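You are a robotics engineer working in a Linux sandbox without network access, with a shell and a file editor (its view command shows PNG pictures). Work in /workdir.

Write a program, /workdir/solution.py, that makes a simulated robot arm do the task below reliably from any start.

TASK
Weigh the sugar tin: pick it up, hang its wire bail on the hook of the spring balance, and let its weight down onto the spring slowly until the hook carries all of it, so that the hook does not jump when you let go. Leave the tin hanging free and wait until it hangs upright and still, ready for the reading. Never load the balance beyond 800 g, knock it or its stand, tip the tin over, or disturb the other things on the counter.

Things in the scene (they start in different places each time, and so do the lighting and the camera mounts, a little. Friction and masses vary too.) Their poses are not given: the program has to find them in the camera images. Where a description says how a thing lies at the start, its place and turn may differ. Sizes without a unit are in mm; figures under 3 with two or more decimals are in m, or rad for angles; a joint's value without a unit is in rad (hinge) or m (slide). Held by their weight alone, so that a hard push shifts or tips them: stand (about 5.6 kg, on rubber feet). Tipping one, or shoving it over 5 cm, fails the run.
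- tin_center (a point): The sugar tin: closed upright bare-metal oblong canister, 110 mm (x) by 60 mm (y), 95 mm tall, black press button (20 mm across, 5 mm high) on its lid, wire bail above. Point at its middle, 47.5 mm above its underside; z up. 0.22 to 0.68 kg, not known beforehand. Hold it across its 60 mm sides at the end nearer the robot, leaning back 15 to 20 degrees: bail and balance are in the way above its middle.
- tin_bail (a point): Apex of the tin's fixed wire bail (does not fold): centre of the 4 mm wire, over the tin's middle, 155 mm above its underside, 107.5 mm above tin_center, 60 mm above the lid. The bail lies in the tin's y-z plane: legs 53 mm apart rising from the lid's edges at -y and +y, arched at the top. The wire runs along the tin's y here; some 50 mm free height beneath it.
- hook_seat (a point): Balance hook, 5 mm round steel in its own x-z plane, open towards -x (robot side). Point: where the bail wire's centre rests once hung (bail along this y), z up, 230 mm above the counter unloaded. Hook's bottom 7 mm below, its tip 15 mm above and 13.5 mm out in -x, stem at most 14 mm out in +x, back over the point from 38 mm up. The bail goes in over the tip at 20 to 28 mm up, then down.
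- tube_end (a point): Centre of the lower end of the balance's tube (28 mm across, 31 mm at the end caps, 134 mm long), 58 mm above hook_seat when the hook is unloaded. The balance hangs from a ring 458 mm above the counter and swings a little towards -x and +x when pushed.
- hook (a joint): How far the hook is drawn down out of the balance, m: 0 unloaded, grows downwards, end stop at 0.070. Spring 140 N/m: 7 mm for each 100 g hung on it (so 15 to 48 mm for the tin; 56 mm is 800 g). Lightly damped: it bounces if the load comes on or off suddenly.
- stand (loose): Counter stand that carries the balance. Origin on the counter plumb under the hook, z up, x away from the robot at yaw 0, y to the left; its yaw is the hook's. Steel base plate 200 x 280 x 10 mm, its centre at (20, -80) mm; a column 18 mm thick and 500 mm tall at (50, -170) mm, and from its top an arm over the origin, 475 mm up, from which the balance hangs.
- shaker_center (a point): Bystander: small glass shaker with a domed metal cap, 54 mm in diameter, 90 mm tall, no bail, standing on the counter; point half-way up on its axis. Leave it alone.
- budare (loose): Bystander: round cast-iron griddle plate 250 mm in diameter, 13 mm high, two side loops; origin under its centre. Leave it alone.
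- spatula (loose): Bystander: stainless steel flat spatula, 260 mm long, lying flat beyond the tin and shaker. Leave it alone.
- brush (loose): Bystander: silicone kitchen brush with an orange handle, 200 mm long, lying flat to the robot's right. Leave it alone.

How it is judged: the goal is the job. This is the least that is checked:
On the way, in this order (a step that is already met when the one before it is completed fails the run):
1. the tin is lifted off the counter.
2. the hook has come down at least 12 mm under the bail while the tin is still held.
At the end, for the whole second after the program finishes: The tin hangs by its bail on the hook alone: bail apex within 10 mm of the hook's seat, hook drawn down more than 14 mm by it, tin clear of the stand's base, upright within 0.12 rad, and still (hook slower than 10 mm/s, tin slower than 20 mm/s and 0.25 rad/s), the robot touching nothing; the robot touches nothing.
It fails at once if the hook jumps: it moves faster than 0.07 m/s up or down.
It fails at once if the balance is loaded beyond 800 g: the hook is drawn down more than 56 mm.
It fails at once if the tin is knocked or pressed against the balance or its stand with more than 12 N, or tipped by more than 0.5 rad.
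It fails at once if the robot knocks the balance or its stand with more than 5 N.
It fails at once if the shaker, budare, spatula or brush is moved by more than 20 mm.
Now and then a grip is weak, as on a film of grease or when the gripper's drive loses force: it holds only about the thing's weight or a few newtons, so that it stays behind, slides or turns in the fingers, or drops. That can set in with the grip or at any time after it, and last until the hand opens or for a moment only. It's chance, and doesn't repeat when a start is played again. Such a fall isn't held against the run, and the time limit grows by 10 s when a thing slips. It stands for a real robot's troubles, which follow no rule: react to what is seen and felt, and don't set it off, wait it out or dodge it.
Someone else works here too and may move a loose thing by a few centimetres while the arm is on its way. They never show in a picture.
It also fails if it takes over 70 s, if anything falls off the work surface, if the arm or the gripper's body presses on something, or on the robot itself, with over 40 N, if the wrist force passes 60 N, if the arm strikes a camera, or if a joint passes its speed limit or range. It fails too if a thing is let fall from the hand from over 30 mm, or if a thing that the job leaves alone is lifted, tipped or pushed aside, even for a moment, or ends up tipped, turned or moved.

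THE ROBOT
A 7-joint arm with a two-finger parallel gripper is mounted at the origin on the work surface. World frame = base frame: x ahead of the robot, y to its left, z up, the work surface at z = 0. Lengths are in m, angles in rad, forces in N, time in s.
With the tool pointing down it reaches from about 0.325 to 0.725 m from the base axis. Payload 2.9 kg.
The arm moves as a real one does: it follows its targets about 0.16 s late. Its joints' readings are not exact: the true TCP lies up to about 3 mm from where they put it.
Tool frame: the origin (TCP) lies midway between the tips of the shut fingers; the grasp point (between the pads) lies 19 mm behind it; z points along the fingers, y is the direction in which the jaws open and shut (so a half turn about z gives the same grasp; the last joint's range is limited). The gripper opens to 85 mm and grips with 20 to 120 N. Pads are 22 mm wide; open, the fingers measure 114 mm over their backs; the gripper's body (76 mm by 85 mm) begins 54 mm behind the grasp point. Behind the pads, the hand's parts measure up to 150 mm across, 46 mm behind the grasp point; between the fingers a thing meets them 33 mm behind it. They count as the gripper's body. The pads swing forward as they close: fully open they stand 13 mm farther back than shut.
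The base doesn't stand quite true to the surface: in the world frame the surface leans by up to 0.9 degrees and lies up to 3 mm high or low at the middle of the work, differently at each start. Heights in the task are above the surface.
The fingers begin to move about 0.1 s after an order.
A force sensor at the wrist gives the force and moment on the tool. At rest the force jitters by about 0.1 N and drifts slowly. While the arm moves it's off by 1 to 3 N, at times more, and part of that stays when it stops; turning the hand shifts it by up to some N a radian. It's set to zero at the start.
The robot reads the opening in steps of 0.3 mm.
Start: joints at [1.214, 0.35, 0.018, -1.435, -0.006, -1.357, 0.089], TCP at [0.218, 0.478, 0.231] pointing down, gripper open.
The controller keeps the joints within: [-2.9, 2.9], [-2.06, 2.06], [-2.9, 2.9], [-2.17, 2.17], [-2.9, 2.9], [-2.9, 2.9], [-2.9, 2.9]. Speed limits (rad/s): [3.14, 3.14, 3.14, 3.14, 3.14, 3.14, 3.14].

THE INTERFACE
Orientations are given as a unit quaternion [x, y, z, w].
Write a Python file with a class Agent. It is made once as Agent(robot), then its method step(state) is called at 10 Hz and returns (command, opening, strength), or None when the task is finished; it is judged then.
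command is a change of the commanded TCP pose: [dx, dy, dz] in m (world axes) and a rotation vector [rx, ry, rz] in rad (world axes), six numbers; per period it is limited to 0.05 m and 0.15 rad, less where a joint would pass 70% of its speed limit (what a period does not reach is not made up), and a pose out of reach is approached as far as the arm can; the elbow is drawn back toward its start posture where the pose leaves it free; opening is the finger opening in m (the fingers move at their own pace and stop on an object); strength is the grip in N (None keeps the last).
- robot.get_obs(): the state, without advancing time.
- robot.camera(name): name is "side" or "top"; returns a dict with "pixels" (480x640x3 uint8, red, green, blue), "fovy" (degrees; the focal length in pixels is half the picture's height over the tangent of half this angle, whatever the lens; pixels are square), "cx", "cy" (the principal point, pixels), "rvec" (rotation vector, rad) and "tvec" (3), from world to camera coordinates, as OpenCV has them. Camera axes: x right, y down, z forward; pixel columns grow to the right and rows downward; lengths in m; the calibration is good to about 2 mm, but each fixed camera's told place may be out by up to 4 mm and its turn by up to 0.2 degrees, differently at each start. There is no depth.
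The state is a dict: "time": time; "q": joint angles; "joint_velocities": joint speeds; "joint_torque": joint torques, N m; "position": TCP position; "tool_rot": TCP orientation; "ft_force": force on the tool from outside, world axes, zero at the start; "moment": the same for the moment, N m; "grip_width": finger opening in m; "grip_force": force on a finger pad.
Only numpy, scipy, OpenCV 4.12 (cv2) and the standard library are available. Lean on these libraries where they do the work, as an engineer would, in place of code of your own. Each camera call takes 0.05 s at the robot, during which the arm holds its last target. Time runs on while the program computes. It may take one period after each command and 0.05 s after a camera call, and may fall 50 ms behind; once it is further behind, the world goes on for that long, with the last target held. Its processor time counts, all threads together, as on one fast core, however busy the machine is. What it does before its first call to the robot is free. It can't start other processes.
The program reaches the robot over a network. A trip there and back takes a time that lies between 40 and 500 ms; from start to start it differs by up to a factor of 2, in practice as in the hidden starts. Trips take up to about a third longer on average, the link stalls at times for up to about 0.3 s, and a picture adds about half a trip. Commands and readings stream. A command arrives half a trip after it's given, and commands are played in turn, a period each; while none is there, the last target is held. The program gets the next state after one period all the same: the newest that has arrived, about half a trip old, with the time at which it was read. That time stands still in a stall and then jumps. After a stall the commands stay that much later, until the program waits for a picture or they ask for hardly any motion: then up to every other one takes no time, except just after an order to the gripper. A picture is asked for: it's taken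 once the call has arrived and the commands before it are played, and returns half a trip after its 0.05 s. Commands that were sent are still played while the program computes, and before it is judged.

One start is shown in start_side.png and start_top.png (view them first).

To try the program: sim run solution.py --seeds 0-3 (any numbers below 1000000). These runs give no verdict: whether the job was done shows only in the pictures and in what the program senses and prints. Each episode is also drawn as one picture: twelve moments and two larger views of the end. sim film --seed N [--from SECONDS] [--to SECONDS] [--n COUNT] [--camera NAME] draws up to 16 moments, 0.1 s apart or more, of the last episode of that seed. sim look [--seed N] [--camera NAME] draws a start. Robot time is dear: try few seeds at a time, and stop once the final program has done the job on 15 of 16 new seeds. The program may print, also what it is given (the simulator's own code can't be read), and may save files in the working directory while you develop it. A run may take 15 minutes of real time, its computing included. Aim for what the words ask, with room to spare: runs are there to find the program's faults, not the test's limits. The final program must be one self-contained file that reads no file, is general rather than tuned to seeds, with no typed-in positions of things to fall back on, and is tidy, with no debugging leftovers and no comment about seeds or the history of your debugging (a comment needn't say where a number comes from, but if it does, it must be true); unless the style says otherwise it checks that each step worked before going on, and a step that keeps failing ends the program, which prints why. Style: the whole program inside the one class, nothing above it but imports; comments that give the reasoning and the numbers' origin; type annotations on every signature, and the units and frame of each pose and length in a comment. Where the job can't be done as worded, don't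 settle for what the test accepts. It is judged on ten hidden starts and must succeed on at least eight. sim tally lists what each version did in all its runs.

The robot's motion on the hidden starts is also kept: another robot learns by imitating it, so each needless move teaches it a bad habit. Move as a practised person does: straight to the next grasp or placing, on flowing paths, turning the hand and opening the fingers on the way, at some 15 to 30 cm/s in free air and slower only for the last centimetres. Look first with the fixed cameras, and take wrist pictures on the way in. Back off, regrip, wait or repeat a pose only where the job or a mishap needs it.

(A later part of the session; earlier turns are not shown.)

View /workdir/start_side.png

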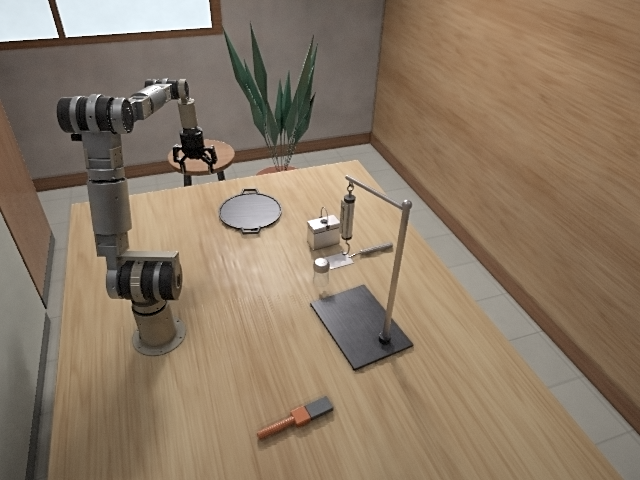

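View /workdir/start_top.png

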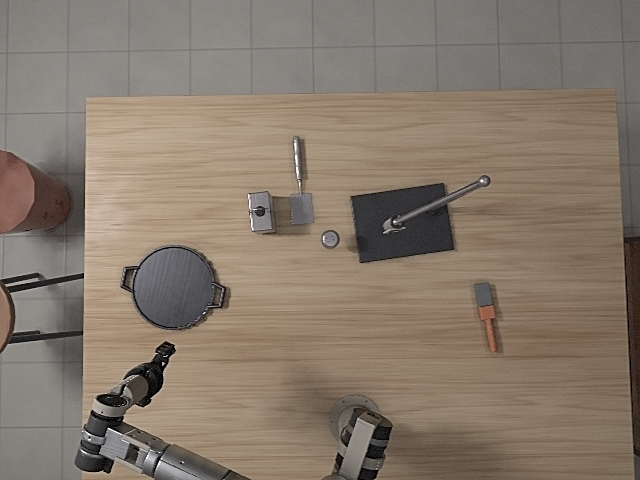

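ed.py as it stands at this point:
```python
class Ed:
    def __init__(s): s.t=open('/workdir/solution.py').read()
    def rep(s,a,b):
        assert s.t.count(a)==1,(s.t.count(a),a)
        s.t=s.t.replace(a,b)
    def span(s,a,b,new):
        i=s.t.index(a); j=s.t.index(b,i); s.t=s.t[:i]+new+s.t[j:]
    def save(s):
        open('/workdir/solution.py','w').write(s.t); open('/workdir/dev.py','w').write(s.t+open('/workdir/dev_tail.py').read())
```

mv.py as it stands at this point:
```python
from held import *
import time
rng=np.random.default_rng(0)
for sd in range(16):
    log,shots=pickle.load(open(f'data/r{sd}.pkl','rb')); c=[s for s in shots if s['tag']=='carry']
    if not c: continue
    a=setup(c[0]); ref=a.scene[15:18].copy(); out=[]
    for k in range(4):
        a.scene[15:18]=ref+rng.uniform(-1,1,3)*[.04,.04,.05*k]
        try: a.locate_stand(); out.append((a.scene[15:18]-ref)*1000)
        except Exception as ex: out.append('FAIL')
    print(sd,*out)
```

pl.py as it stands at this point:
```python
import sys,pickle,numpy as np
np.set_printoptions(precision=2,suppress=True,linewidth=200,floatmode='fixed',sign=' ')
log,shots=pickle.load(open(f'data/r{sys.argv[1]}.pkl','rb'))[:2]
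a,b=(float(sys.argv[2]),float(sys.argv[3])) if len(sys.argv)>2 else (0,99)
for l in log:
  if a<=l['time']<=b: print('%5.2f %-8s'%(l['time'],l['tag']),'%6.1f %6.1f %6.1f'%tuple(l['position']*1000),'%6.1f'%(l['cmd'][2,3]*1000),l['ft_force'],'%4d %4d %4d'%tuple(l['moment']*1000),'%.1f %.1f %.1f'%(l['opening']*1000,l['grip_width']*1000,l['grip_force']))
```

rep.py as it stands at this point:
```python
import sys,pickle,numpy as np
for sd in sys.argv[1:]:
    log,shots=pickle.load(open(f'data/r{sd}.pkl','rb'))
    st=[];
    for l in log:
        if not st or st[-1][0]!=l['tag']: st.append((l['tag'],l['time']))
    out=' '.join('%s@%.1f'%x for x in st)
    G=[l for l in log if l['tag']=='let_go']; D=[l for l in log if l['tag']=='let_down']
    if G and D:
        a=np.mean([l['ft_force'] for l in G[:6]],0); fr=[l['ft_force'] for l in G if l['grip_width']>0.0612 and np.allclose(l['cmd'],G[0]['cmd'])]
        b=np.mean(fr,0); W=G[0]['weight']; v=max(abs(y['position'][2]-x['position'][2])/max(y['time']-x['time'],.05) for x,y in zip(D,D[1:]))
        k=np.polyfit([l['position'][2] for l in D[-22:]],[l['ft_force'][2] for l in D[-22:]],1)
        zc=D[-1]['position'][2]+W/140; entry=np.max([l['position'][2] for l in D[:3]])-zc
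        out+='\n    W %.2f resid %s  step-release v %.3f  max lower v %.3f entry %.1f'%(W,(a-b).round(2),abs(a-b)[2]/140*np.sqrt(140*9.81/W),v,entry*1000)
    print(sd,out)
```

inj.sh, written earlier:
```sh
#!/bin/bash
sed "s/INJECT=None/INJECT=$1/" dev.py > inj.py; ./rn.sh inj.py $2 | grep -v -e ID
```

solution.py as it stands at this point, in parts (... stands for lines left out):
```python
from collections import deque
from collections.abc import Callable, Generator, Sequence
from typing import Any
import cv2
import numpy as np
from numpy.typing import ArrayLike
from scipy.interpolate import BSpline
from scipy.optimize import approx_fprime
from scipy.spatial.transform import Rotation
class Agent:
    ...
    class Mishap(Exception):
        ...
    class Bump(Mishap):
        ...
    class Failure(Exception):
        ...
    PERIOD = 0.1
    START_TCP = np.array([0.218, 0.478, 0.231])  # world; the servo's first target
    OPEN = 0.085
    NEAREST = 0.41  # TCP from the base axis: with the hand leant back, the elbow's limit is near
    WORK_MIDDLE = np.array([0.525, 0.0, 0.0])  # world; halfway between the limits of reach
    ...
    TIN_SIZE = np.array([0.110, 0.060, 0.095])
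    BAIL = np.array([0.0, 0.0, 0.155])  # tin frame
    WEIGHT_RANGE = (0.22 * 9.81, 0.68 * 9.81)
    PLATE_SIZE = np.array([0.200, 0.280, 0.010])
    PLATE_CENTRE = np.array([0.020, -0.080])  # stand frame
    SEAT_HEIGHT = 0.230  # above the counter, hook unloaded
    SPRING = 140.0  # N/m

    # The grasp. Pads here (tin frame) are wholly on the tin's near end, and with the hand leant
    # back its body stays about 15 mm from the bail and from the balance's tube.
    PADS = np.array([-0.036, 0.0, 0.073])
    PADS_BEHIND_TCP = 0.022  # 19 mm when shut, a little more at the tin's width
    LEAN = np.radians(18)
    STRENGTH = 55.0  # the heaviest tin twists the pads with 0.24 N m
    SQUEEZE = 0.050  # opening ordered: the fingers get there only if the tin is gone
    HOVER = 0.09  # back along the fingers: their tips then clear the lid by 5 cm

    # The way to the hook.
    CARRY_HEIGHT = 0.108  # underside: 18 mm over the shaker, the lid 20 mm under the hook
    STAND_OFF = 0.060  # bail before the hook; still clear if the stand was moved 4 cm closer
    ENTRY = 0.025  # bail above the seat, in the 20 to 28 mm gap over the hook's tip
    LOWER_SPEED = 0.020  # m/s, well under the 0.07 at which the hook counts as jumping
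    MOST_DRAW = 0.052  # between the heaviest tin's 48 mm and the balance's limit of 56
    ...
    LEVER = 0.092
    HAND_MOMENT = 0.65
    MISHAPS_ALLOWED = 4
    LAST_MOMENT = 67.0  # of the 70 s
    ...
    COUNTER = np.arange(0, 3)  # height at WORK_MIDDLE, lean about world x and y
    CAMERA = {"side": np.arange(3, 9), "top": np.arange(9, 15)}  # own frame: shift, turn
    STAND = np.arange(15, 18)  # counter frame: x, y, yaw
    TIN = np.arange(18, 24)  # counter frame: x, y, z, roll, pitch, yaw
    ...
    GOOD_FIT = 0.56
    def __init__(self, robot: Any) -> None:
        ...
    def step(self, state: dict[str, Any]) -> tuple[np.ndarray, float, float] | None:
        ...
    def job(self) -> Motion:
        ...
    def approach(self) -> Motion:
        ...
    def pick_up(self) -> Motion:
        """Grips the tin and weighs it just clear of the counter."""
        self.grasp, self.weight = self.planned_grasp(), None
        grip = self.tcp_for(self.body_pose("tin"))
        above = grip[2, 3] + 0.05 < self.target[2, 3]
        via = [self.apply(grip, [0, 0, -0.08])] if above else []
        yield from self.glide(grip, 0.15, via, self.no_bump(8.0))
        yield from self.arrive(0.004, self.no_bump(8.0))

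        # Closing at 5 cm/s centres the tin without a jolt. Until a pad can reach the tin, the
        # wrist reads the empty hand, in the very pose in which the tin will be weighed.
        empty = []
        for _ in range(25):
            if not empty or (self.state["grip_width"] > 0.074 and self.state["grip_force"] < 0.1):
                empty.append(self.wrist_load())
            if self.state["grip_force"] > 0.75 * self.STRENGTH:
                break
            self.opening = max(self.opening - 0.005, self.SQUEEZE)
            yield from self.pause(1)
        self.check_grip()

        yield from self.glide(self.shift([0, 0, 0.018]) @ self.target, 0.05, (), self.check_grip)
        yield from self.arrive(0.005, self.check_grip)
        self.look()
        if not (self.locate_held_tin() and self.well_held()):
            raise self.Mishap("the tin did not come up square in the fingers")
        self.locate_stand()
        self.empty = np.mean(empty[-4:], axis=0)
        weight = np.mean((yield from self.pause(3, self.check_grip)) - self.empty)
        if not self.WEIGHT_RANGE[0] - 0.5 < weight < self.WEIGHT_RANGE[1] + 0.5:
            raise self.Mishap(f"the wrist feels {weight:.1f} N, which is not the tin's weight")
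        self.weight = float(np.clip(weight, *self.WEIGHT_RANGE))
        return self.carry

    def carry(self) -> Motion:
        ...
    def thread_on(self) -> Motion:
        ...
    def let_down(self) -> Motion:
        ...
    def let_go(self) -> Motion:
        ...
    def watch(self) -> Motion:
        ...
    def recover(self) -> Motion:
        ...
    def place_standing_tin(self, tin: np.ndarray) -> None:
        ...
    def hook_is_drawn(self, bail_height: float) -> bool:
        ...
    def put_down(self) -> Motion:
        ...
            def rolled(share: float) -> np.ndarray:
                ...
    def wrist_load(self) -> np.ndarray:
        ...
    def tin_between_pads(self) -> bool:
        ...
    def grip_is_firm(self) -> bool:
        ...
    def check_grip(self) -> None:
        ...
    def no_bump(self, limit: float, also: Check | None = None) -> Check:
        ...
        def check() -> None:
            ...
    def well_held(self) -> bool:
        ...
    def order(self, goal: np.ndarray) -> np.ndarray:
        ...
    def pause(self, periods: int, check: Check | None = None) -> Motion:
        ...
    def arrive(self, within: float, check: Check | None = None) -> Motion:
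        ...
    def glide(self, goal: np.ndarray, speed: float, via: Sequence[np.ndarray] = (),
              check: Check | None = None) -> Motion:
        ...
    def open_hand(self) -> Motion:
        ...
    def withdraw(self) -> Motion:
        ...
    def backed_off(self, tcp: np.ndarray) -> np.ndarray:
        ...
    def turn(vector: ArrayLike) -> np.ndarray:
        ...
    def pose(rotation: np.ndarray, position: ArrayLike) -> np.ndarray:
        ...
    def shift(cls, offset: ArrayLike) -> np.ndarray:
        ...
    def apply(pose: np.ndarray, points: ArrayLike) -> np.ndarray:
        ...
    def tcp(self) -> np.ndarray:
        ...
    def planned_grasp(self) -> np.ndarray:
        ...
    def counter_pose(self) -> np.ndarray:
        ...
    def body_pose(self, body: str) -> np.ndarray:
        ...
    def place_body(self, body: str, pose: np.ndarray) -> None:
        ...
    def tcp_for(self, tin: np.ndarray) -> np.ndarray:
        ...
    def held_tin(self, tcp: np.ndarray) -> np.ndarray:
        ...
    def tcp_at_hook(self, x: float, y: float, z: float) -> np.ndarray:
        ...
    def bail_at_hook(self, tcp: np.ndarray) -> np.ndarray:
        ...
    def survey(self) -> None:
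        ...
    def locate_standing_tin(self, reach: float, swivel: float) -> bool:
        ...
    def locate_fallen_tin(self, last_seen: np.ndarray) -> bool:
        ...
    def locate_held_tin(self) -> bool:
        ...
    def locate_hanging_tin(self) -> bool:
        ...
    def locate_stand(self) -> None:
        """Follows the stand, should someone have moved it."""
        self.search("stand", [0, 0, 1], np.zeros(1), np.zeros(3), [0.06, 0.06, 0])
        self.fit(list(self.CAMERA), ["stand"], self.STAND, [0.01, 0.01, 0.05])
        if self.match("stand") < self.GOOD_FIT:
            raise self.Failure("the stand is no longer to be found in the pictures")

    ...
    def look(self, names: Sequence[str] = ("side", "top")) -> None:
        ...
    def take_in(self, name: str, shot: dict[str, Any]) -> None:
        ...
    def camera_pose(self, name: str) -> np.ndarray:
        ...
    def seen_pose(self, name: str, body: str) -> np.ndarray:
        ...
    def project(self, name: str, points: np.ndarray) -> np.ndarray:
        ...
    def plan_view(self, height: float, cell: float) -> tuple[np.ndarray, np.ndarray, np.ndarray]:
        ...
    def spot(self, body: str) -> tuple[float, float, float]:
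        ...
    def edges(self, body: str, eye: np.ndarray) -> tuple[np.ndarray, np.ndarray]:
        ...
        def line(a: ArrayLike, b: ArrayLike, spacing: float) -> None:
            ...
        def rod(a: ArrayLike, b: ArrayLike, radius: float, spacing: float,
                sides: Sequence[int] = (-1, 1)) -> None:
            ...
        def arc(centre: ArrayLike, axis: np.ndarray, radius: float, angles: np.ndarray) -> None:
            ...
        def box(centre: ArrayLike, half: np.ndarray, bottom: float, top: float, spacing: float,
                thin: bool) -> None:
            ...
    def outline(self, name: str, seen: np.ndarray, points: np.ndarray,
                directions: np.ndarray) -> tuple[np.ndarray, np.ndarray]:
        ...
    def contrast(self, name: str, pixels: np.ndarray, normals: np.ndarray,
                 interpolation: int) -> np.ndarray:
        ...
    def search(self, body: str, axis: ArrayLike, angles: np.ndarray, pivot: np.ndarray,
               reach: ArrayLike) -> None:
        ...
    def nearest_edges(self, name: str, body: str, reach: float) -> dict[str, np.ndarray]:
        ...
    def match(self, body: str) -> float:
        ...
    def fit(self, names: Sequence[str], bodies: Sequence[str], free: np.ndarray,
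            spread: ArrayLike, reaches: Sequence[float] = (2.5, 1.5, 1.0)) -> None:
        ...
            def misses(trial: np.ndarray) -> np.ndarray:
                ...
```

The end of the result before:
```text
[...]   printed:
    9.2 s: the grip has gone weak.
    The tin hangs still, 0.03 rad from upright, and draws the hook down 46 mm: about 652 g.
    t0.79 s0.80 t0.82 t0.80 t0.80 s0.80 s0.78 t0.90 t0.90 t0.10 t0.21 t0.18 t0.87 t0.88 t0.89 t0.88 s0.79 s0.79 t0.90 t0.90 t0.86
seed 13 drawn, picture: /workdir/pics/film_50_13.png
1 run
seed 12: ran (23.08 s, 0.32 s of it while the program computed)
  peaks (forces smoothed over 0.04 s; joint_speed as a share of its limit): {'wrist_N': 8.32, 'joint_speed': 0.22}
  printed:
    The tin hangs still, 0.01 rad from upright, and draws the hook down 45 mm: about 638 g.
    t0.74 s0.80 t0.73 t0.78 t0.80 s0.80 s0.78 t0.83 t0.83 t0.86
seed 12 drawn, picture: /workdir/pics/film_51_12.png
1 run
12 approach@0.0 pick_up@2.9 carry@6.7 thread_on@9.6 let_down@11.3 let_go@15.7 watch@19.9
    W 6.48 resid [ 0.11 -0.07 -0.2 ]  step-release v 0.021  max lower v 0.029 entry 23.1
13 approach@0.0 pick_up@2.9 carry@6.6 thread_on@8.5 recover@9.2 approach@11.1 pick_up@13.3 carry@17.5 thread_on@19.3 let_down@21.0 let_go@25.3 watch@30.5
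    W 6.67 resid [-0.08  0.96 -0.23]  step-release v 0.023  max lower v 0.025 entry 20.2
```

```bash
cd /workdir; python3 - <<'E'
from ed import Ed
e=Ed(); e.rep("np.zeros(1), np.zeros(3), [0.06, 0.06, 0])","np.array([0, -0.11, 0.11]), np.zeros(3), [0.06, 0.06, 0])"); e.save()
import pickle,numpy as np
np.set_printoptions(precision=3,suppress=True,linewidth=200)
l,s=pickle.load(open(f'data/r13.pkl','rb'))
v=np.array([abs(x['joint_velocities']).max() for x in l]); i=v.argmax()
for x in l[max(i-8,0):i+6]: print('%.2f'%x['time'],x['tag'],x['position'],x['cmd'][:3,3],x['q'],x['joint_velocities'])
E
python3 mv.py | cut -c1-100; python3 pl.py 12 13 16.5 | cut -c1-100
```

```text
12.10 approach [ 0.477 -0.165  0.241] [ 0.463 -0.159  0.226] [-0.121  0.132 -0.186 -1.72   0.118 -0.993 -0.29 ] [ 0.004 -0.062  0.018 -0.109 -0.071  0.108  0.206]
12.20 approach [ 0.473 -0.165  0.238] [ 0.454 -0.156  0.218] [-0.119  0.124 -0.186 -1.739  0.107 -0.978 -0.26 ] [ 0.052 -0.111 -0.    -0.247 -0.15   0.194  0.42 ]
12.30 approach [ 0.467 -0.166  0.234] [ 0.446 -0.152  0.209] [-0.111  0.109 -0.186 -1.77   0.088 -0.953 -0.205] [ 0.094 -0.167 -0.    -0.367 -0.248  0.297  0.677]
12.40 approach [ 0.46  -0.165  0.227] [ 0.438 -0.149  0.2  ] [-0.093  0.091 -0.188 -1.812  0.058 -0.92  -0.124] [ 0.227 -0.198  0.005 -0.461 -0.339  0.37   0.922]
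12.50 approach [ 0.454 -0.159  0.22 ] [ 0.431 -0.147  0.19 ] [-0.068  0.071 -0.186 -1.861  0.02  -0.881 -0.023] [ 0.299 -0.193 -0.002 -0.509 -0.419  0.405  1.087]
12.60 approach [ 0.447 -0.154  0.211] [ 0.425 -0.144  0.179] [-0.038  0.052 -0.186 -1.912 -0.025 -0.841  0.091] [ 0.304 -0.173  0.001 -0.514 -0.475  0.401  1.195]
12.70 approach [ 0.439 -0.151  0.202] [ 0.42  -0.142  0.168] [-0.011  0.037 -0.186 -1.962 -0.074 -0.801  0.213] [ 0.213 -0.129 -0.014 -0.486 -0.518  0.37   1.22 ]
12.80 approach [ 0.432 -0.15   0.192] [ 0.417 -0.141  0.157] [ 0.011  0.027 -0.186 -2.01  -0.126 -0.764  0.339] [ 0.222 -0.081  0.022 -0.466 -0.536  0.364  1.295]
12.89 approach [ 0.427 -0.148  0.183] [ 0.415 -0.14   0.147] [ 0.032  0.022 -0.184 -2.052 -0.177 -0.731  0.46 ] [ 0.235 -0.024  0.017 -0.441 -0.567  0.352  1.35 ]
12.99 approach [ 0.422 -0.145  0.172] [ 0.415 -0.14   0.141] [ 0.056  0.021 -0.183 -2.093 -0.234 -0.697  0.594] [ 0.278 -0.    -0.024 -0.38  -0.564  0.327  1.312]
13.09 approach [ 0.42  -0.142  0.163] [ 0.415 -0.14   0.138] [ 0.09   0.028 -0.193 -2.125 -0.287 -0.666  0.718] [ 0.409  0.12  -0.218 -0.27  -0.474  0.281  1.147]
13.20 approach [ 0.418 -0.141  0.153] [ 0.415 -0.14   0.137] [ 0.144  0.045 -0.231 -2.147 -0.329 -0.639  0.824] [ 0.535  0.181 -0.419 -0.131 -0.299  0.207  0.811]
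13.30 pick_up [ 0.417 -0.14   0.147] [ 0.415 -0.14   0.137] [ 0.192  0.062 -0.27  -2.156 -0.351 -0.622  0.888] [ 0.409  0.143 -0.342 -0.055 -0.158  0.129  0.483]
13.86 pick_up [ 0.415 -0.14   0.138] [ 0.416 -0.141  0.134] [ 0.248  0.087 -0.32  -2.165 -0.37  -0.604  0.937] [ 0.008  0.009 -0.007 -0.003 -0.001  0.006  0.   ]
0 [ 0.3  0.0 -1.3] [ 0.3  0.0 -0.9] [ 0.3  0.0 -1.1] [ 0.4 -0.0 -1.9]
1 [ 0.1  0.1 -0.4] [ 0.0  0.1 -0.5] [ 0.0  0.1 -0.3] [ 0.0  0.1 -0.0]
2 [ 0.4 -0.0 -1.1] [ 0.3 -0.0 -1.0] [ 0.3 -0.0 -1.0] [ 0.3 -0.0 -0.7]
3 [ 0.2  0.2 -1.6] [ 0.3  0.2 -1.9] [ 0.3  0.2 -2.1] [ 0.2  0.2 -1.4]
5 [ 0.2  0.1 -0.7] [ 0.2  0.1 -0.8] [ 0.2  0.1 -0.7] [ 0.2  0.1 -0.9]
6 [ 0.3  0.1 -2.1] [ 0.3  0.1 -2.8] [ 0.3  0.2 -2.9] [ 0.3  0.1 -2.1]
7 [ 0.3  0.1 -1.0] [0.1 0.1 0.1] [ 0.1  0.1 -0.1] [ 0.3  0.1 -1.3]
8 [ 0.1  0.1 -1.7] [ 0.1  0.1 -1.4] [ 0.1  0.1 -1.5] [ 0.1  0.1 -1.4]
9 [ 0.0 -0.1  0.3] [ 0.0 -0.1 -0.0] [ 0.2 -0.0 -1.1] [-0.1 -0.1  1.3]
10 [ 0.3  0.1 -1.3] [ 0.5  0.0 -2.5] [ 0.4  0.0 -2.3] [ 0.4  0.1 -2.1]
11 [ 0.1 -0.0 -0.4] [ 0.1 -0.0 -0.7] [ 0.0 -0.0  0.1] [ 0.1 -0.1 -0.2]
12 [ 0.2  0.1 -0.8] [ 0.2  0.1 -0.6] [ 0.2  0.1 -0.6] [ 0.2  0.1 -0.8]
13 [ 0.1  0.1 -0.3] [0.0 0.1 0.7] [ 0.2  0.1 -0.5] [ 0.4  0.2 -2.1]
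14 [ 0.2  0.1 -0.7] [ 0.2  0.1 -0.7] [ 0.3  0.2 -1.6] [ 0.2  0.1 -0.7]
15 [ 0.3  0.1 -0.9] [ 0.7  0.3 -3.0] [0.0 0.0 0.4] [ 0.7  0.2 -3.3]
13.02 let_down  473.7  -71.6  123.5  117.2 [ 0.14  0.12 -5.39]  148  684  -15 50.0 59.7 60.3
13.11 let_down  473.8  -71.6  122.0  115.2 [-0.10  0.21 -4.98]  149  650    1 50.0 59.7 60.4
13.21 let_down  473.8  -71.6  120.2  113.2 [-0.12 -0.19 -4.76]  145  637  -35 50.0 59.7 60.4
13.32 let_down  473.8  -71.6  118.2  111.2 [-0.08  0.15 -4.81]  122  615  -16 50.0 59.7 60.5
13.42 let_down  473.8  -71.7  116.2  109.2 [-0.13 -0.11 -4.44]  106  598  -32 50.0 59.7 60.6
13.52 let_down  473.8  -71.6  114.2  107.2 [-0.44 -0.50 -3.71]  101  522  -24 50.0 60.3 17.4
13.62 let_down  473.8  -71.7  112.2  105.2 [ 0.01 -0.50 -3.58]   93  540  -52 50.0 60.3 11.0
13.71 let_down  473.9  -71.7  110.4  103.2 [-0.50 -0.81 -3.33]   75  522  -36 50.0 60.3 11.1
13.81 let_down  473.9  -71.7  108.3  101.2 [-0.11 -0.46 -3.02]   63  497  -55 50.0 60.3 11.1
13.91 let_down  473.9  -71.7  106.3   99.2 [-0.35 -0.60 -2.43]   61  469  -55 50.0 60.3 11.2
14.02 let_down  473.9  -71.7  104.2   97.2 [ 0.11 -0.55 -2.49]   60  446  -62 50.0 60.3 11.2
14.12 let_down  474.0  -71.7  102.2   95.2 [ 0.16 -0.43 -2.11]   62  416  -50 50.0 60.3 11.2
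14.22 let_down  474.0  -71.7  100.2   93.2 [ 0.27 -0.47 -2.04]   50  381  -42 50.0 60.3 11.3
14.32 let_down  474.0  -71.8   98.2   91.2 [-0.52 -0.46 -1.62]   38  360  -43 50.0 60.3 11.3
14.42 let_down  473.9  -71.8   96.2   89.2 [-0.19 -0.65 -1.56]   38  335  -39 50.0 60.3 11.3
14.52 let_down  474.0  -71.8   94.2   87.2 [-0.29 -0.49 -1.03]   38  320  -45 50.0 60.3 11.3
14.62 let_down  474.0  -71.8   92.2   86.2 [-0.10 -0.33 -0.78]   13  284  -39 50.0 60.3 11.3
14.72 let_down  474.0  -71.9   90.2   85.6 [-0.04 -0.09 -0.78]   30  271  -32 50.0 60.3 11.4
14.81 let_down  473.9  -71.9   88.5   85.1 [ 0.08 -0.47 -0.46]   37  259  -35 50.0 60.3 11.4
14.92 let_down  473.9  -71.9   87.1   84.8 [-0.25 -0.46 -0.28]   36  237  -17 50.0 60.3 11.4
15.01 let_down  473.9  -71.9   86.4   84.4 [-0.10 -0.43 -0.30]   35  248  -13 50.0 60.3 11.4
15.12 let_down  473.9  -71.9   85.8   84.2 [-0.11 -0.29 -0.22]   33  212  -17 50.0 60.3 11.4
15.22 let_down  473.9  -71.9   85.3   83.9 [-0.11 -0.28 -0.19]   28  198   -4 50.0 60.3 11.3
15.32 let_down  473.9  -71.9   84.9   83.7 [-0.11 -0.34 -0.11]   47  201   -7 50.0 60.3 11.3
15.41 let_down  473.8  -71.9   84.6   83.6 [-0.13 -0.13 -0.19]   27  197    8 50.0 60.3 11.3
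15.52 let_down  473.8  -71.9   84.3   83.4 [-0.10 -0.15 -0.05]   29  200   -8 50.0 60.3 11.3
15.62 let_down  473.8  -71.9   84.1   83.5 [-0.06  0.02  0.05]   22  186   -6 50.0 60.3 11.3
15.72 let_go    473.8  -71.9   83.9   83.5 [ 0.01 -0.10  0.04]   37  180    0 60.3 60.3 11.3
15.82 let_go    473.8  -71.9   83.8   83.5 [-0.17  0.09  0.06]   29  182    6 60.4 60.3 11.3
15.92 let_go    473.8  -71.9   83.8   83.5 [-0.22  0.09  0.13]   22  178   11 60.4 60.3 10.7
16.02 let_go    473.8  -71.9   83.8   83.5 [-0.13  0.11 -0.05]   29  166    4 60.5 60.3 9.2
16.12 let_go    473.7  -71.9   83.8   83.5 [-0.18  0.12  0.09]   24  169    4 60.5 60.6 7.7
16.21 let_go    473.7  -71.9   83.8   83.5 [-0.11  0.14  0.17]   28  177    9 60.5 60.6 6.6
16.32 let_go    473.8  -71.9   83.8   83.5 [-0.18  0.22  0.08]   42  177    8 60.5 60.6 5.4
16.42 let_go    473.7  -71.9   83.8   83.5 [-0.18  0.17  0.04]   50  182   22 60.6 60.6 4.5
```

```bash
cd /workdir; python3 - <<'E'
import pickle,numpy as np
np.set_printoptions(precision=2,suppress=True,linewidth=220)
l,s=pickle.load(open(f'data/r13.pkl','rb'))
for x in l:
  if 13.8<x['time']<17: print('%.2f'%x['time'],x['tag'],x['position']*1000,x['q'][3].round(3),x['joint_velocities'],x['ft_force'],x['moment'],'%.1f %.1f'%(x['grip_width']*1000,x['grip_force']))
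for sd in range(16):
  l,s=pickle.load(open(f'data/r{sd}.pkl','rb')); m=np.array([x['moment'][2] for x in l]); i=abs(m).argmax(); print(sd,l[i]['tag'],'%.1f %.2f'%(l[i]['time'],m[i]),l[i]['grip_width'])
E
```

```text
13.86 pick_up [ 414.73 -140.39  138.07] -2.165 [ 0.01  0.01 -0.01 -0.   -0.    0.01  0.  ] [ 0.69  0.39 -0.  ] [ 0.18  0.17 -0.02] 84.9 0.0
13.96 pick_up [ 414.73 -140.47  137.57] -2.165 [ 0.02  0.03 -0.03 -0.   -0.    0.03 -0.01] [0.58 0.3  0.14] [ 0.17  0.16 -0.03] 84.9 0.0
14.06 pick_up [ 415.27 -141.03  136.23] -2.165 [ 0.04  0.08 -0.07 -0.   -0.    0.09 -0.03] [0.18 0.51 0.49] [ 0.17  0.17 -0.01] 84.9 0.0
14.15 pick_up [ 416.48 -142.27  133.31] -2.166 [ 0.07  0.16 -0.13  0.    0.05  0.17 -0.06] [0.6  0.45 0.08] [ 0.17  0.17 -0.02] 84.9 0.0
14.26 pick_up [ 418.6  -143.7   126.33] -2.165 [ 0.08  0.26 -0.18  0.    0.12  0.28 -0.1 ] [ 0.94  0.44 -0.  ] [ 0.17  0.18 -0.02] 84.9 0.0
14.36 pick_up [ 421.44 -145.83  117.22] -2.165 [ 0.04  0.34 -0.17  0.    0.15  0.35 -0.14] [ 1.37  0.25 -0.07] [ 0.16  0.18 -0.03] 84.9 0.0
14.46 pick_up [ 424.76 -148.54  106.48] -2.165 [-0.    0.37 -0.13 -0.    0.17  0.38 -0.16] [ 0.88 -0.18 -0.04] [ 0.13  0.15 -0.02] 84.9 0.0
14.55 pick_up [ 428.39 -150.31   95.97] -2.165 [-0.05  0.37 -0.06  0.    0.17  0.39 -0.16] [ 1.52  0.88 -0.62] [ 0.17  0.15 -0.02] 84.9 0.0
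14.66 pick_up [ 432.29 -153.22   83.44] -2.165 [-0.11  0.35 -0.   -0.    0.14  0.36 -0.13] [ 0.81  0.1  -0.29] [ 0.16  0.17 -0.03] 84.9 0.0
14.75 pick_up [ 434.97 -156.23   73.78] -2.165 [-0.13  0.3  -0.   -0.    0.11  0.31 -0.1 ] [ 0.44  0.59 -0.  ] [ 0.17  0.18 -0.02] 84.9 0.0
14.86 pick_up [ 436.75 -160.32   64.63] -2.165 [-0.13  0.21  0.03  0.    0.08  0.22 -0.07] [ 0.43  0.2  -0.47] [ 0.16  0.18 -0.02] 84.9 0.0
14.95 pick_up [ 437.65 -162.79   59.21] -2.165 [-0.09  0.13  0.03  0.    0.06  0.14 -0.05] [ 0.66  0.35 -0.12] [ 0.16  0.18 -0.01] 84.9 0.0
15.06 pick_up [ 437.91 -164.65   55.57] -2.165 [-0.04  0.06  0.   -0.    0.04  0.06 -0.04] [ 0.49  0.02 -0.2 ] [ 0.18  0.18 -0.02] 84.9 0.0
15.16 pick_up [ 437.92 -165.15   54.09] -2.165 [-0.    0.03 -0.   -0.    0.03  0.02 -0.03] [0.55 0.51 0.07] [ 0.16  0.18 -0.03] 84.9 0.0
15.26 pick_up [ 438.   -164.56   53.29] -2.165 [ 0.02  0.01  0.   -0.    0.03  0.01 -0.03] [ 0.7   0.46 -0.09] [ 0.16  0.17 -0.04] 84.9 0.0
15.36 pick_up [ 439.06 -163.29   53.23] -2.164 [ 0.03  0.01  0.    0.02  0.03 -0.   -0.02] [0.58 0.5  0.26] [ 0.16  0.17 -0.03] 84.9 0.0
15.46 pick_up [ 440.4  -162.06   53.56] -2.162 [ 0.05  0.01 -0.03  0.01  0.03 -0.   -0.02] [ 0.94  0.32 -0.15] [ 0.17  0.17 -0.01] 80.5 0.0
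15.55 pick_up [ 441.01 -161.22   53.8 ] -2.161 [ 0.05  0.01 -0.03  0.01  0.03 -0.   -0.02] [ 0.45  0.2  -0.15] [ 0.16  0.17 -0.02] 75.7 0.0
15.66 pick_up [ 441.51 -160.29   54.01] -2.16 [ 0.04  0.01 -0.04  0.01  0.06 -0.01 -0.03] [-0.84 -0.73  1.17] [-0.03  0.34 -0.14] 70.4 0.7
15.75 pick_up [ 441.35 -160.61   54.05] -2.159 [-0.02  0.01 -0.02  0.    0.02  0.02 -0.05] [ 0.26 -0.04 -0.41] [ 0.13  0.21 -0.06] 65.9 0.1
15.85 pick_up [ 440.96 -161.81   54.13] -2.159 [ 0.   -0.   -0.01  0.02 -0.02 -0.03 -0.12] [-2.53  3.84  5.63] [0.56 0.16 0.07] 60.9 12.3
15.95 pick_up [ 441.37 -162.09   54.52] -2.157 [ 0.01  0.01 -0.02  0.01  0.03  0.   -0.04] [-1.13  1.11  2.81] [ 0.17  0.19 -0.1 ] 60.0 59.9
16.05 pick_up [ 441.35 -162.15   54.49] -2.157 [ 0.01  0.01 -0.01  0.01  0.02 -0.   -0.03] [-1.53  1.76  3.73] [ 0.27  0.15 -0.03] 60.0 60.1
16.16 pick_up [ 441.42 -162.17   54.52] -2.156 [ 0.01  0.   -0.01  0.    0.02  0.   -0.02] [-1.02  1.58  2.78] [0.31 0.15 0.01] 60.0 60.0
16.26 pick_up [ 441.42 -162.27   54.64] -2.156 [ 0.01  0.   -0.02  0.    0.02 -0.   -0.02] [-0.12  1.1  -0.55] [0.37 0.19 0.04] 60.0 60.0
16.36 pick_up [ 441.04 -162.41   54.87] -2.155 [ 0.02 -0.   -0.02  0.02  0.02 -0.07 -0.02] [ 0.87  0.64 -2.65] [0.39 0.19 0.01] 60.0 59.9
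16.46 pick_up [ 439.61 -162.76   55.64] -2.153 [ 0.02 -0.05 -0.02  0.01  0.02 -0.12 -0.03] [ 1.16  0.51 -5.34] [ 0.53  0.53 -0.01] 60.0 59.7
16.56 pick_up [ 438.56 -162.82   58.5 ] -2.151 [ 0.02 -0.1  -0.02  0.04 -0.   -0.1  -0.02] [ 0.35  0.27 -6.35] [ 0.59  0.73 -0.04] 60.0 59.7
16.66 pick_up [ 439.85 -162.77   63.33] -2.146 [ 0.02 -0.1  -0.02  0.04  0.   -0.11 -0.02] [ 1.01  0.68 -5.59] [ 0.59  0.64 -0.01] 59.7 59.6
16.75 pick_up [ 440.28 -162.79   66.93] -2.143 [ 0.02 -0.08 -0.01  0.03  0.   -0.09 -0.01] [ 0.94  0.13 -5.97] [ 0.57  0.67 -0.03] 59.7 59.6
16.86 pick_up [ 440.54 -162.78   69.81] -2.14 [ 0.01 -0.04 -0.01  0.02 -0.   -0.05 -0.01] [ 0.73  0.62 -6.24] [ 0.57  0.66 -0.02] 59.7 59.6
0 carry 8.9 -0.29 0.059697
1 carry 9.5 -0.17 0.059103
2 let_go 16.5 -0.30 0.060588
3 carry 8.6 0.19 0.059103
4 pick_up 5.8 0.08 0.0594
5 pick_up 5.9 0.17 0.0594
6 carry 7.9 0.19 0.059697
7 carry 10.4 0.14 0.0594
8 pick_up 6.1 -0.09 0.059103
9 carry 7.2 0.16 0.0594
10 pick_up 11.4 -0.08 0.0594
11 carry 8.0 0.16 0.0594
12 pick_up 5.5 -0.16 0.059697
13 pick_up 15.7 -0.14 0.07038900000000001
14 pick_up 5.4 0.06 0.059994
15 let_go 22.4 -0.31 0.060291000000000004
```

```bash
cd /workdir; python3 - <<'E'
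from ed import Ed
e=Ed(); rep=e.rep
rep("STRENGTH = 55.0  # the heaviest tin twists the pads with 0.24 N m","STRENGTH = 50.0  # holds the heaviest tin's twist of 0.24 N m; a harder grip jolts the wrist")
rep("""        # Closing at 5 cm/s centres the tin without a jolt. Until a pad can reach the tin, the
        # wrist reads the empty hand, in the very pose in which the tin will be weighed.
""","""        # The last millimetres close slowly, so that the tin turns square to the pads before they
        # clamp it. Until a pad can reach the tin, the wrist reads the empty hand, in the very
        # pose in which the tin will be weighed.
""")
rep("""            self.opening = max(self.opening - 0.005, self.SQUEEZE)
            yield from self.pause(1)
""","""            self.opening = max(self.opening - (0.0055 if self.opening > 0.064 else 0.0012),
                               self.SQUEEZE)
            yield from self.pause(1)
        self.opening = self.SQUEEZE
""")
e.save()
E
sed -n 1,400p solution.py; awk 'length>100' solution.py
```

```text
from collections import deque
from collections.abc import Callable, Generator, Sequence
from typing import Any

import cv2
import numpy as np
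from numpy.typing import ArrayLike
from scipy.interpolate import BSpline
from scipy.optimize import approx_fprime
from scipy.spatial.transform import Rotation


class Agent:
    """Hangs the sugar tin on the spring balance and leaves it there, upright and still.

    Lengths are in m, angles in rad, forces in N, times in s. A pose is a 4x4 matrix. Frames:
      world    the robot's base.
      counter  the world, leant and shifted so that the counter is z = 0 and z is plumb.
      stand    on the counter under the hook; the hook opens towards -x.
      tin      middle of the tin's underside, x along its length, z towards the bail.
      tool     the TCP, z along the fingers, y across the jaws.

    The job is a chain of stages. Each is a generator that yields one command a period, checks
    its own result and returns the next stage; a failed check leads to `recover`.
    """

    class Mishap(Exception):
        """A step did not work, but the job may still be saved."""

    class Bump(Mishap):
        """The hand or the tin has run into something."""

    class Failure(Exception):
        """The job cannot go on."""

    Motion = Generator[np.ndarray, None, Any]
    Check = Callable[[], None]

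    # The robot, from its data sheet.
    PERIOD = 0.1
    START_TCP = np.array([0.218, 0.478, 0.231])  # world; the servo's first target
    OPEN = 0.085
    NEAREST = 0.41  # TCP from the base axis: with the hand leant back, the elbow's limit is near
    WORK_MIDDLE = np.array([0.525, 0.0, 0.0])  # world; halfway between the limits of reach

    # The things, from the task.
    TIN_SIZE = np.array([0.110, 0.060, 0.095])
    BAIL = np.array([0.0, 0.0, 0.155])  # tin frame
    WEIGHT_RANGE = (0.22 * 9.81, 0.68 * 9.81)
    PLATE_SIZE = np.array([0.200, 0.280, 0.010])
    PLATE_CENTRE = np.array([0.020, -0.080])  # stand frame
    SEAT_HEIGHT = 0.230  # above the counter, hook unloaded
    SPRING = 140.0  # N/m

    # The grasp. Pads here (tin frame) are wholly on the tin's near end, and with the hand leant
    # back its body stays about 15 mm from the bail and from the balance's tube.
    PADS = np.array([-0.036, 0.0, 0.073])
    PADS_BEHIND_TCP = 0.022  # 19 mm when shut, a little more at the tin's width
    LEAN = np.radians(18)
    STRENGTH = 50.0  # holds the heaviest tin's twist of 0.24 N m; a harder grip jolts the wrist
    SQUEEZE = 0.050  # opening ordered: the fingers get there only if the tin is gone
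    HOVER = 0.09  # back along the fingers: their tips then clear the lid by 5 cm

    # The way to the hook.
    CARRY_HEIGHT = 0.108  # underside: 18 mm over the shaker, the lid 20 mm under the hook
    STAND_OFF = 0.060  # bail before the hook; still clear if the stand was moved 4 cm closer
    ENTRY = 0.025  # bail above the seat, in the 20 to 28 mm gap over the hook's tip
    LOWER_SPEED = 0.020  # m/s, well under the 0.07 at which the hook counts as jumping
    MOST_DRAW = 0.052  # between the heaviest tin's 48 mm and the balance's limit of 56

    # From the wrist sensor's readings: the lever of the tin's weight in this grasp, and the
    # moment in N m that the hand's own weight would have if the hand were held level.
    LEVER = 0.092
    HAND_MOMENT = 0.65

    MISHAPS_ALLOWED = 4
    LAST_MOMENT = 67.0  # of the 70 s

    # Layout of the scene vector, which is fitted to the pictures.
    COUNTER = np.arange(0, 3)  # height at WORK_MIDDLE, lean about world x and y
    CAMERA = {"side": np.arange(3, 9), "top": np.arange(9, 15)}  # own frame: shift, turn
    STAND = np.arange(15, 18)  # counter frame: x, y, yaw
    TIN = np.arange(18, 24)  # counter frame: x, y, z, roll, pitch, yaw
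    # Share of a body's visible outline that has to lie on edges in the pictures. A right fit
    # gives 0.7 to 0.9, a wrong one under 0.5.
    GOOD_FIT = 0.56

    def __init__(self, robot: Any) -> None:
        self.robot = robot
        self.state: dict[str, Any] = {}
        self.forces: deque[np.ndarray] = deque(maxlen=5)  # the wrist's latest, world
        self.views: dict[str, dict[str, Any]] = {}
        self.scene = np.zeros(24)
        self.target = np.eye(4)  # commanded TCP pose, world
        self.opening = self.OPEN
        self.grasp = self.planned_grasp()  # TCP pose in the tin frame
        self.weight: float | None = None  # of the tin in the hand, once it is weighed
        self.empty = np.zeros(2)  # wrist_load() just before the grip
        self.bare = np.zeros((0, 2))  # counter frame x, y: room to put the tin down
        self.commands = self.job()

    def step(self, state: dict[str, Any]) -> tuple[np.ndarray, float, float] | None:
        self.state = state
        self.forces.append(state["ft_force"])
        try:
            return next(self.commands), self.opening, self.STRENGTH
        except StopIteration:
            return None
        except self.Failure as failure:
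            print(f"Giving up: {failure}.")
            return None

    # ------------------------------------------------------------------ the job

    def job(self) -> Motion:
        # The reading is still a few mm from the servo's target at the start, so only the yaw
        # is taken from it.
        heading = self.tcp()[:3, 0]
        down = self.turn([0, 0, np.arctan2(heading[1], heading[0])]) @ np.diag([1.0, -1, -1])
        self.target = self.pose(down, self.START_TCP)
        self.survey()
        stage, mishaps = self.approach, 0
        while stage is not None:
            try:
                stage = yield from stage()
            except self.Mishap as mishap:
                mishaps += 1
                if mishaps > self.MISHAPS_ALLOWED:
                    raise self.Failure(f"{mishap}, and that makes {mishaps} mishaps")
                print(f"{self.state['time']:.1f} s: {mishap}.")
                if isinstance(mishap, self.Bump):  # the target runs ahead: stop pressing
                    yield self.order(self.tcp())
                stage = self.recover

    def approach(self) -> Motion:
        """Brings the open hand above the tin and looks again: someone may have moved it."""
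        self.grasp = self.planned_grasp()
        hover = self.backed_off(self.tcp_for(self.body_pose("tin")))
        if np.linalg.norm(hover[:3, 3] - self.target[:3, 3]) > 0.02:
            yield from self.glide(hover, 0.27, [hover[:3, 3] + [0, 0, 0.05]])
            yield from self.arrive(0.015)
        self.look()
        if not self.locate_standing_tin(0.06, 0.1):
            raise self.Mishap("the tin is not where it was")
        return self.pick_up

    def pick_up(self) -> Motion:
        """Grips the tin and weighs it just clear of the counter."""
        self.grasp, self.weight = self.planned_grasp(), None
        grip = self.tcp_for(self.body_pose("tin"))
        above = grip[2, 3] + 0.05 < self.target[2, 3]
        via = [self.apply(grip, [0, 0, -0.08])] if above else []
        yield from self.glide(grip, 0.15, via, self.no_bump(8.0))
        yield from self.arrive(0.004, self.no_bump(8.0))

        # The last millimetres close slowly, so that the tin turns square to the pads before they
        # clamp it. Until a pad can reach the tin, the wrist reads the empty hand, in the very
        # pose in which the tin will be weighed.
        empty = []
        for _ in range(25):
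            if not empty or (self.state["grip_width"] > 0.074 and self.state["grip_force"] < 0.1):
                empty.append(self.wrist_load())
            if self.state["grip_force"] > 0.75 * self.STRENGTH:
                break
            self.opening = max(self.opening - (0.0055 if self.opening > 0.064 else 0.0012),
                               self.SQUEEZE)
            yield from self.pause(1)
        self.opening = self.SQUEEZE
        self.check_grip()

        yield from self.glide(self.shift([0, 0, 0.018]) @ self.target, 0.05, (), self.check_grip)
        yield from self.arrive(0.005, self.check_grip)
        self.look()
        if not (self.locate_held_tin() and self.well_held()):
            raise self.Mishap("the tin did not come up square in the fingers")
        self.locate_stand()
        self.empty = np.mean(empty[-4:], axis=0)
        weight = np.mean((yield from self.pause(3, self.check_grip)) - self.empty)
        if not self.WEIGHT_RANGE[0] - 0.5 < weight < self.WEIGHT_RANGE[1] + 0.5:
            raise self.Mishap(f"the wrist feels {weight:.1f} N, which is not the tin's weight")
        self.weight = float(np.clip(weight, *self.WEIGHT_RANGE))
        return self.carry

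    def carry(self) -> Motion:
        """Brings the bail in front of the hook, over the shaker and round the balance."""
        stand = self.body_pose("stand")
        x, y, z = self.apply(np.linalg.inv(stand), self.held_tin(self.target)[:3, 3])
        corners = []  # of the path of the tin's origin, stand frame
        if x > -self.STAND_OFF and abs(y) < 0.10:
            x = -self.STAND_OFF - 0.01  # under the balance: out first, then up
            corners += [[x, y, z], [x, y, z + 0.02]]
        risen = np.array([x, y, self.CARRY_HEIGHT])
        # On the straight line, unless that would brush the hook from the side.
        gate = np.array([min(0.35 * x - 0.65 * self.STAND_OFF, -0.085), 0.35 * y, risen[2]])
        distance = np.linalg.norm(gate - risen)
        corners.append(risen)
        if distance > 0.05:
            # A corner 4 cm along brings the curve to full height within the first 2 cm.
            corners += [risen + (gate - risen) * 0.04 / distance, gate]
        goal = self.tcp_at_hook(-self.STAND_OFF, 0.0, self.ENTRY)
        # The TCP's offset from the tin: as now while rising, as at the goal when at the gate.
        offsets = [tcp[:3, 3] - self.apply(self.counter_pose(), self.held_tin(tcp)[:3, 3])
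                   for tcp in (self.target, goal)]
        via = [self.apply(self.counter_pose() @ stand, corner) + offsets[corner is gate]
               for corner in corners]
        yield from self.glide(goal, 0.25, via, self.no_bump(7.0, self.check_grip))
        yield from self.arrive(0.004, self.check_grip)

        # Seen side by side, tin and hook share the cameras' errors, and the arm's drops out.
        self.look()
        self.locate_stand()
        if not (self.locate_held_tin() and self.well_held()):
            raise self.Mishap("the tin has shifted in the fingers")
        return self.thread_on

    def thread_on(self) -> Motion:
        """Moves the bail in over the hook's tip, lined up well before it gets there."""
        lined_up = self.tcp_at_hook(-0.035, 0.0, self.ENTRY)[:3, 3]
        beside = lined_up - self.target[:3, 3]
        inward = self.counter_pose()[:3, :3] @ self.body_pose("stand")[:3, 0]
        beside -= inward * max(beside @ inward, 0)
        via = [self.target[:3, 3] + beside, lined_up]
        goal = self.tcp_at_hook(0.0, 0.0, self.ENTRY)
        yield from self.glide(goal, 0.07, via, self.no_bump(4.0, self.check_grip))
        return self.let_down

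    def let_down(self) -> Motion:
        """Lowers the tin until the wrist has handed its whole weight to the spring."""
        across = self.counter_pose()[:3, :3] @ self.body_pose("stand")[:3, 1]
        side_forces = [self.state["ft_force"] @ across]  # while the bail is clear of the hook
        borne: list[float] = []  # what the wrist still bears of the tin's weight
        levels: list[float] = []  # bail heights at which, by the spring's rate, it will be none
        ordered, sideways, arrived = self.bail_at_hook(self.target)[2], 0.0, 0
        for _ in range(120):
            if not self.tin_between_pads():
                raise self.Mishap("the tin has left the fingers")
            height, side_force = self.bail_at_hook(self.tcp())[2], self.state["ft_force"] @ across
            borne.append(np.mean(self.wrist_load() - self.empty))
            if borne[-1] < self.weight - 1.0:
                levels.append(height - borne[-1] / self.SPRING)
                # The hook cannot give way sideways: a push from it means that the bail's arch
                # is off centre. Follow what exceeds the sensor's error in motion.
                push = side_force - np.median(side_forces)
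                sideways += 1e-4 * np.clip(push - np.clip(push, -0.5, 0.5), -3, 3)
            elif height > 0.006:
                side_forces.append(side_force)
            if height < -0.013 and min(borne[-3:]) > self.weight - 0.6:
                raise self.Mishap("the bail has missed the hook")
            if borne[-1] < -2.0:
                raise self.Bump("the tin has come down on something rigid")

            goal = np.mean(levels[-6:]) if len(levels) > 2 else -self.weight / self.SPRING
            goal = max(goal, -self.MOST_DRAW)
            arrived += abs(goal - ordered) < 0.001
            # 0.12 N is under 1 mm of spring: let go at once, even the lightest tin would bob
            # at only 0.02 m/s. The bound widens because the arm creeps about its target.
            bound = min(0.12 + 0.01 * max(arrived - 10, 0), 0.4)
            if arrived > 3 and abs(np.mean(borne[-5:])) < bound:
                return self.let_go
            most = self.LOWER_SPEED * self.PERIOD
            ordered += np.clip(0.5 * (goal - ordered), -most, most)
            yield self.order(self.tcp_at_hook(0.0, sideways, ordered))
        raise self.Mishap("the load on the hook does not settle")

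    def let_go(self) -> Motion:
        """Eases the pads off, so that any force left over slides away instead of springing."""
        # The pads' force falls by 30 to 70 N per mm opened, so this sheds about a fifth of it
        # each period.
        self.opening = self.state["grip_width"]
        for _ in range(35):
            if self.state["grip_force"] < 3.0:
                break
            self.opening += np.clip(4e-6 * self.state["grip_force"], 2e-5, 2e-4)
            yield from self.pause(1)
        # The last newtons go over more than one period of the spring (0.25 to 0.45 s).
        for creep in np.geomspace(8e-6, 1e-3, 18):
            self.opening += creep
            yield from self.pause(1)
        yield from self.withdraw()
        return self.watch

    def watch(self) -> Motion:
        """Confirms that the tin hangs on the hook, and waits until it is upright and still."""
        yield from self.pause(2)
        self.look()
        if not self.locate_hanging_tin():
            raise self.Mishap("the tin does not hang on the hook")
        # Button and lid corners, tin frame; the tracker follows them to a few 0.01 pixels.
        marks = np.array([[0, 0, 0.097], [0.055, -0.03, 0.095], [0, -0.03, 0.09]])
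        start = self.project("side", self.apply(self.seen_pose("side", "tin"), marks))
        first, track = self.views["side"]["grey"], []
        while self.state["time"] < self.LAST_MOMENT:
            self.look(["side"])
            spots = cv2.calcOpticalFlowPyrLK(first, self.views["side"]["grey"],
                                             start.astype(np.float32), None,
                                             winSize=(11, 11), maxLevel=1)[0]
            track.append((self.state["time"], spots))
            # 1.2 s is one whole swing of tin and balance together, their slowest. A span of
            # 0.2 pixels is about +-0.3 mm: under 8 mm/s even at the spring's quickest.
            since = min(self.state["time"] - 1.2, track[max(len(track) - 5, 0)][0])
            recent = [spots for time, spots in track if time >= since]
            if len(recent) < 5 or track[0][0] > since:
                continue
            if np.median(np.linalg.norm(np.ptp(recent, axis=0), axis=1)) < 0.2:
                self.fit(["side"], ["tin"], self.TIN, [0.003] * 3 + [0.02] * 3)
                tin = self.body_pose("tin")
                tilt = np.arccos(min(tin[2, 2], 1.0))
                if tilt > 0.12:
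                    raise self.Failure(f"the tin has come to rest {tilt:.2f} rad aslant")
                draw = self.SEAT_HEIGHT - self.apply(tin, self.BAIL)[2]
                print(f"The tin hangs still, {tilt:.2f} rad from upright, and draws the hook down "
                      f"{1000 * draw:.0f} mm: about {1000 * draw * self.SPRING / 9.81:.0f} g.")
                return None
        raise self.Failure("the tin does not stop swinging")

    # ------------------------------------------------------------------ mishaps

    def recover(self) -> Motion:
        """Finds out where the tin is and picks the stage to go on with."""
        yield from self.pause(2)
        if self.opening == self.SQUEEZE and self.tin_between_pads():
            self.look()
            if self.locate_held_tin() and self.tin_between_pads():
                x, y, z = self.bail_at_hook(self.tcp())
                if self.weight and max(abs(x), abs(y)) < 0.012 and self.hook_is_drawn(z):
                    return self.let_go
                if self.weight and self.well_held() and self.grip_is_firm():
                    return self.carry
                upright = abs(self.scene[self.TIN][4]) < 0.15
                yield from self.put_down()
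                # A tin that did not turn in the fingers can be gripped afresh on the spot.
                if upright:
                    self.place_standing_tin(self.held_tin(self.target))
                    yield from self.open_hand()
                    self.look()
                    seen = self.locate_standing_tin(0.008, 0.1)
                    grip = self.counter_pose() @ self.body_pose("tin") @ self.planned_grasp()
                    if seen and np.linalg.norm(grip[:3, 3] - self.target[:3, 3]) < 0.03:
                        return self.pick_up
        last_seen = self.held_tin(self.tcp()) if self.opening < self.OPEN else self.body_pose("tin")
        yield from self.withdraw()
        yield from self.arrive(0.006)
        self.look()
        if self.weight and self.locate_hanging_tin():
            return self.watch
        if not self.locate_fallen_tin(last_seen):
            # The arm may be hiding it from the top camera: swing away from the stand's column.
            aside = self.pose(self.turn([0, 0, 0.35]), [0, 0, 0.03]) @ self.target
            yield from self.glide(aside, 0.25, (), self.no_bump(5.0))
            yield from self.arrive(0.015)
            self.look()
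            if not self.locate_fallen_tin(last_seen):
                raise self.Failure("the tin is not standing upright anywhere near where it was")
        return self.approach

    def place_standing_tin(self, tin: np.ndarray) -> None:
        """Enters in the scene that the tin stands upright below `tin` (counter frame)."""
        self.scene[self.TIN] = [*tin[:2, 3], 0, 0, 0, np.arctan2(-tin[0, 1], tin[1, 1])]

    def hook_is_drawn(self, bail_height: float) -> bool:
        """Whether the hook has the tin: bail below the seat (m), and the wrist relieved."""
        return bail_height < -0.008 and np.mean(self.wrist_load() - self.empty) < 0.4 * self.weight

    def put_down(self) -> Motion:
        """Stands a badly held tin on the nearest bare piece of counter, for a fresh grasp."""
        tin = self.held_tin(self.target)
        pitch = self.scene[self.TIN][4]
        edge = np.array([np.sign(pitch) * self.TIN_SIZE[0] / 2, 0, 0])  # lowest edge, tin frame
        height = self.apply(tin, edge)[2]
        move = np.array([0, 0, -height])
        if height > 0.03:
            nearest = np.argmin(np.linalg.norm(self.bare - tin[:2, 3], axis=1))
            move[:2] = self.bare[nearest] - tin[:2, 3]
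        above = self.tcp_for(self.shift([*move[:2], 0]) @ tin)[:3, 3]
        tin = self.shift(move) @ tin
        via = [above, above] if height > 0.03 else ()
        yield from self.glide(self.tcp_for(tin), 0.2, via, self.no_bump(15.0))
        # A tin that has turned in the fingers is rolled back about the edge it stands on. The
        # hand turns with it by 0.5 rad at most; from there it settles on its base by itself.
        if abs(pitch) > 0.05 and self.tin_between_pads():
            def rolled(share: float) -> np.ndarray:
                back = self.pose(self.turn([0, -share * np.clip(pitch, -0.3, 0.5), 0]), edge)
                return self.tcp_for(tin @ back @ self.shift(-edge))
            yield from self.glide(rolled(1.0), 0.08, [rolled(0.5)[:3, 3]], self.no_bump(15.0))
        self.opening = self.state["grip_width"]
        for creep in np.geomspace(2e-4, 1e-3, 6):
            self.opening += creep
            yield from self.pause(1)

    # ------------------------------------------------------------------ touch

    def wrist_load(self) -> np.ndarray:
        """The weight at the tin's middle in N, told twice: by the wrist's force and by its
        moment. Each is off by about 0.2 N after a move, but not in the same way."""
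        tcp = self.tcp()
        ahead = np.cross(tcp[:3, 1], [0, 0, -1])  # world; level, along the tin
        moment = -self.state["moment"] @ tcp[:3, 1] - self.HAND_MOMENT * (tcp[:3, 2] @ ahead)
        return np.array([-self.state["ft_force"][2], moment / self.LEVER])

    def tin_between_pads(self) -> bool:
```

```bash
cd /workdir; python3 - <<'E'
from ed import Ed
e=Ed(); rep=e.rep
rep("holds the heaviest tin's twist of 0.24 N m; a harder grip jolts the wrist","enough for the heaviest tin's twist of 0.24 N m, without clamping hard")
rep("a wrong one under 0.5.","a wrong one about 0.5 at most.")
rep("# The robot, from its data sheet.","# The robot.")
e.save()
E
./inj.sh "('carry',1.0,0.3,0.0603)" 9; python3 rep.py 9; python3 - <<'E'
import pickle,numpy as np
np.set_printoptions(precision=3,suppress=True,linewidth=200)
l,s=pickle.load(open(f'/workdir/data/r9.pkl','rb'))
for x in s[:8]: print(x['tag'],x['st']['time'],x['fit_tin'][18:] if 'fit_tin' in x else '')
E
```

```text
seed 9: ran (30.69 s, 1.01 s of it while the program computed)
  peaks (forces smoothed over 0.04 s; joint_speed as a share of its limit): {'wrist_N': 11.5, 'joint_speed': 0.49}; upsets: ['tin was moved 22 mm at 2.4 s']
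  printed:
    7.8 s: the grip has gone weak.
    The tin hangs still, 0.01 rad from upright, and draws the hook down 44 mm: about 626 g.
    t0.79 s0.84 t0.77 t0.74 t0.75 s0.85 t0.25 t0.32 t0.17 t0.71 t0.70 t0.64 t0.53 s0.84 s0.82 t0.83 t0.83 t0.80
seed 9 drawn, picture: /workdir/pics/film_52_9.png
1 run
9 approach@0.0 pick_up@2.7 carry@6.7 recover@7.8 approach@9.7 pick_up@11.9 carry@15.9 thread_on@17.7 let_down@19.6 let_go@23.9 watch@27.5
    W 5.89 resid [-0.   -0.02  0.06]  step-release v 0.006  max lower v 0.029 entry 24.5
 0.2 [0.505 0.105 0.    0.    0.    0.502]
approach 2.9333 [0.485 0.094 0.    0.    0.    0.517]
pick_up 6.2667 [0.481 0.095 0.018 0.002 0.016 0.514]
recover 8.2917 [ 0.354 -0.078  0.096 -0.015  1.108  0.2  ]
recover 9.975 [ 0.389 -0.106  0.     0.     0.     0.838]
approach 12.1167 [ 0.39  -0.107  0.     0.     0.     0.803]
pick_up 15.55 [ 0.383 -0.114 -0.008  0.001  0.072  0.797]
carry 17.9917 [ 0.479 -0.104  0.101 -0.001  0.002  0.135]
```

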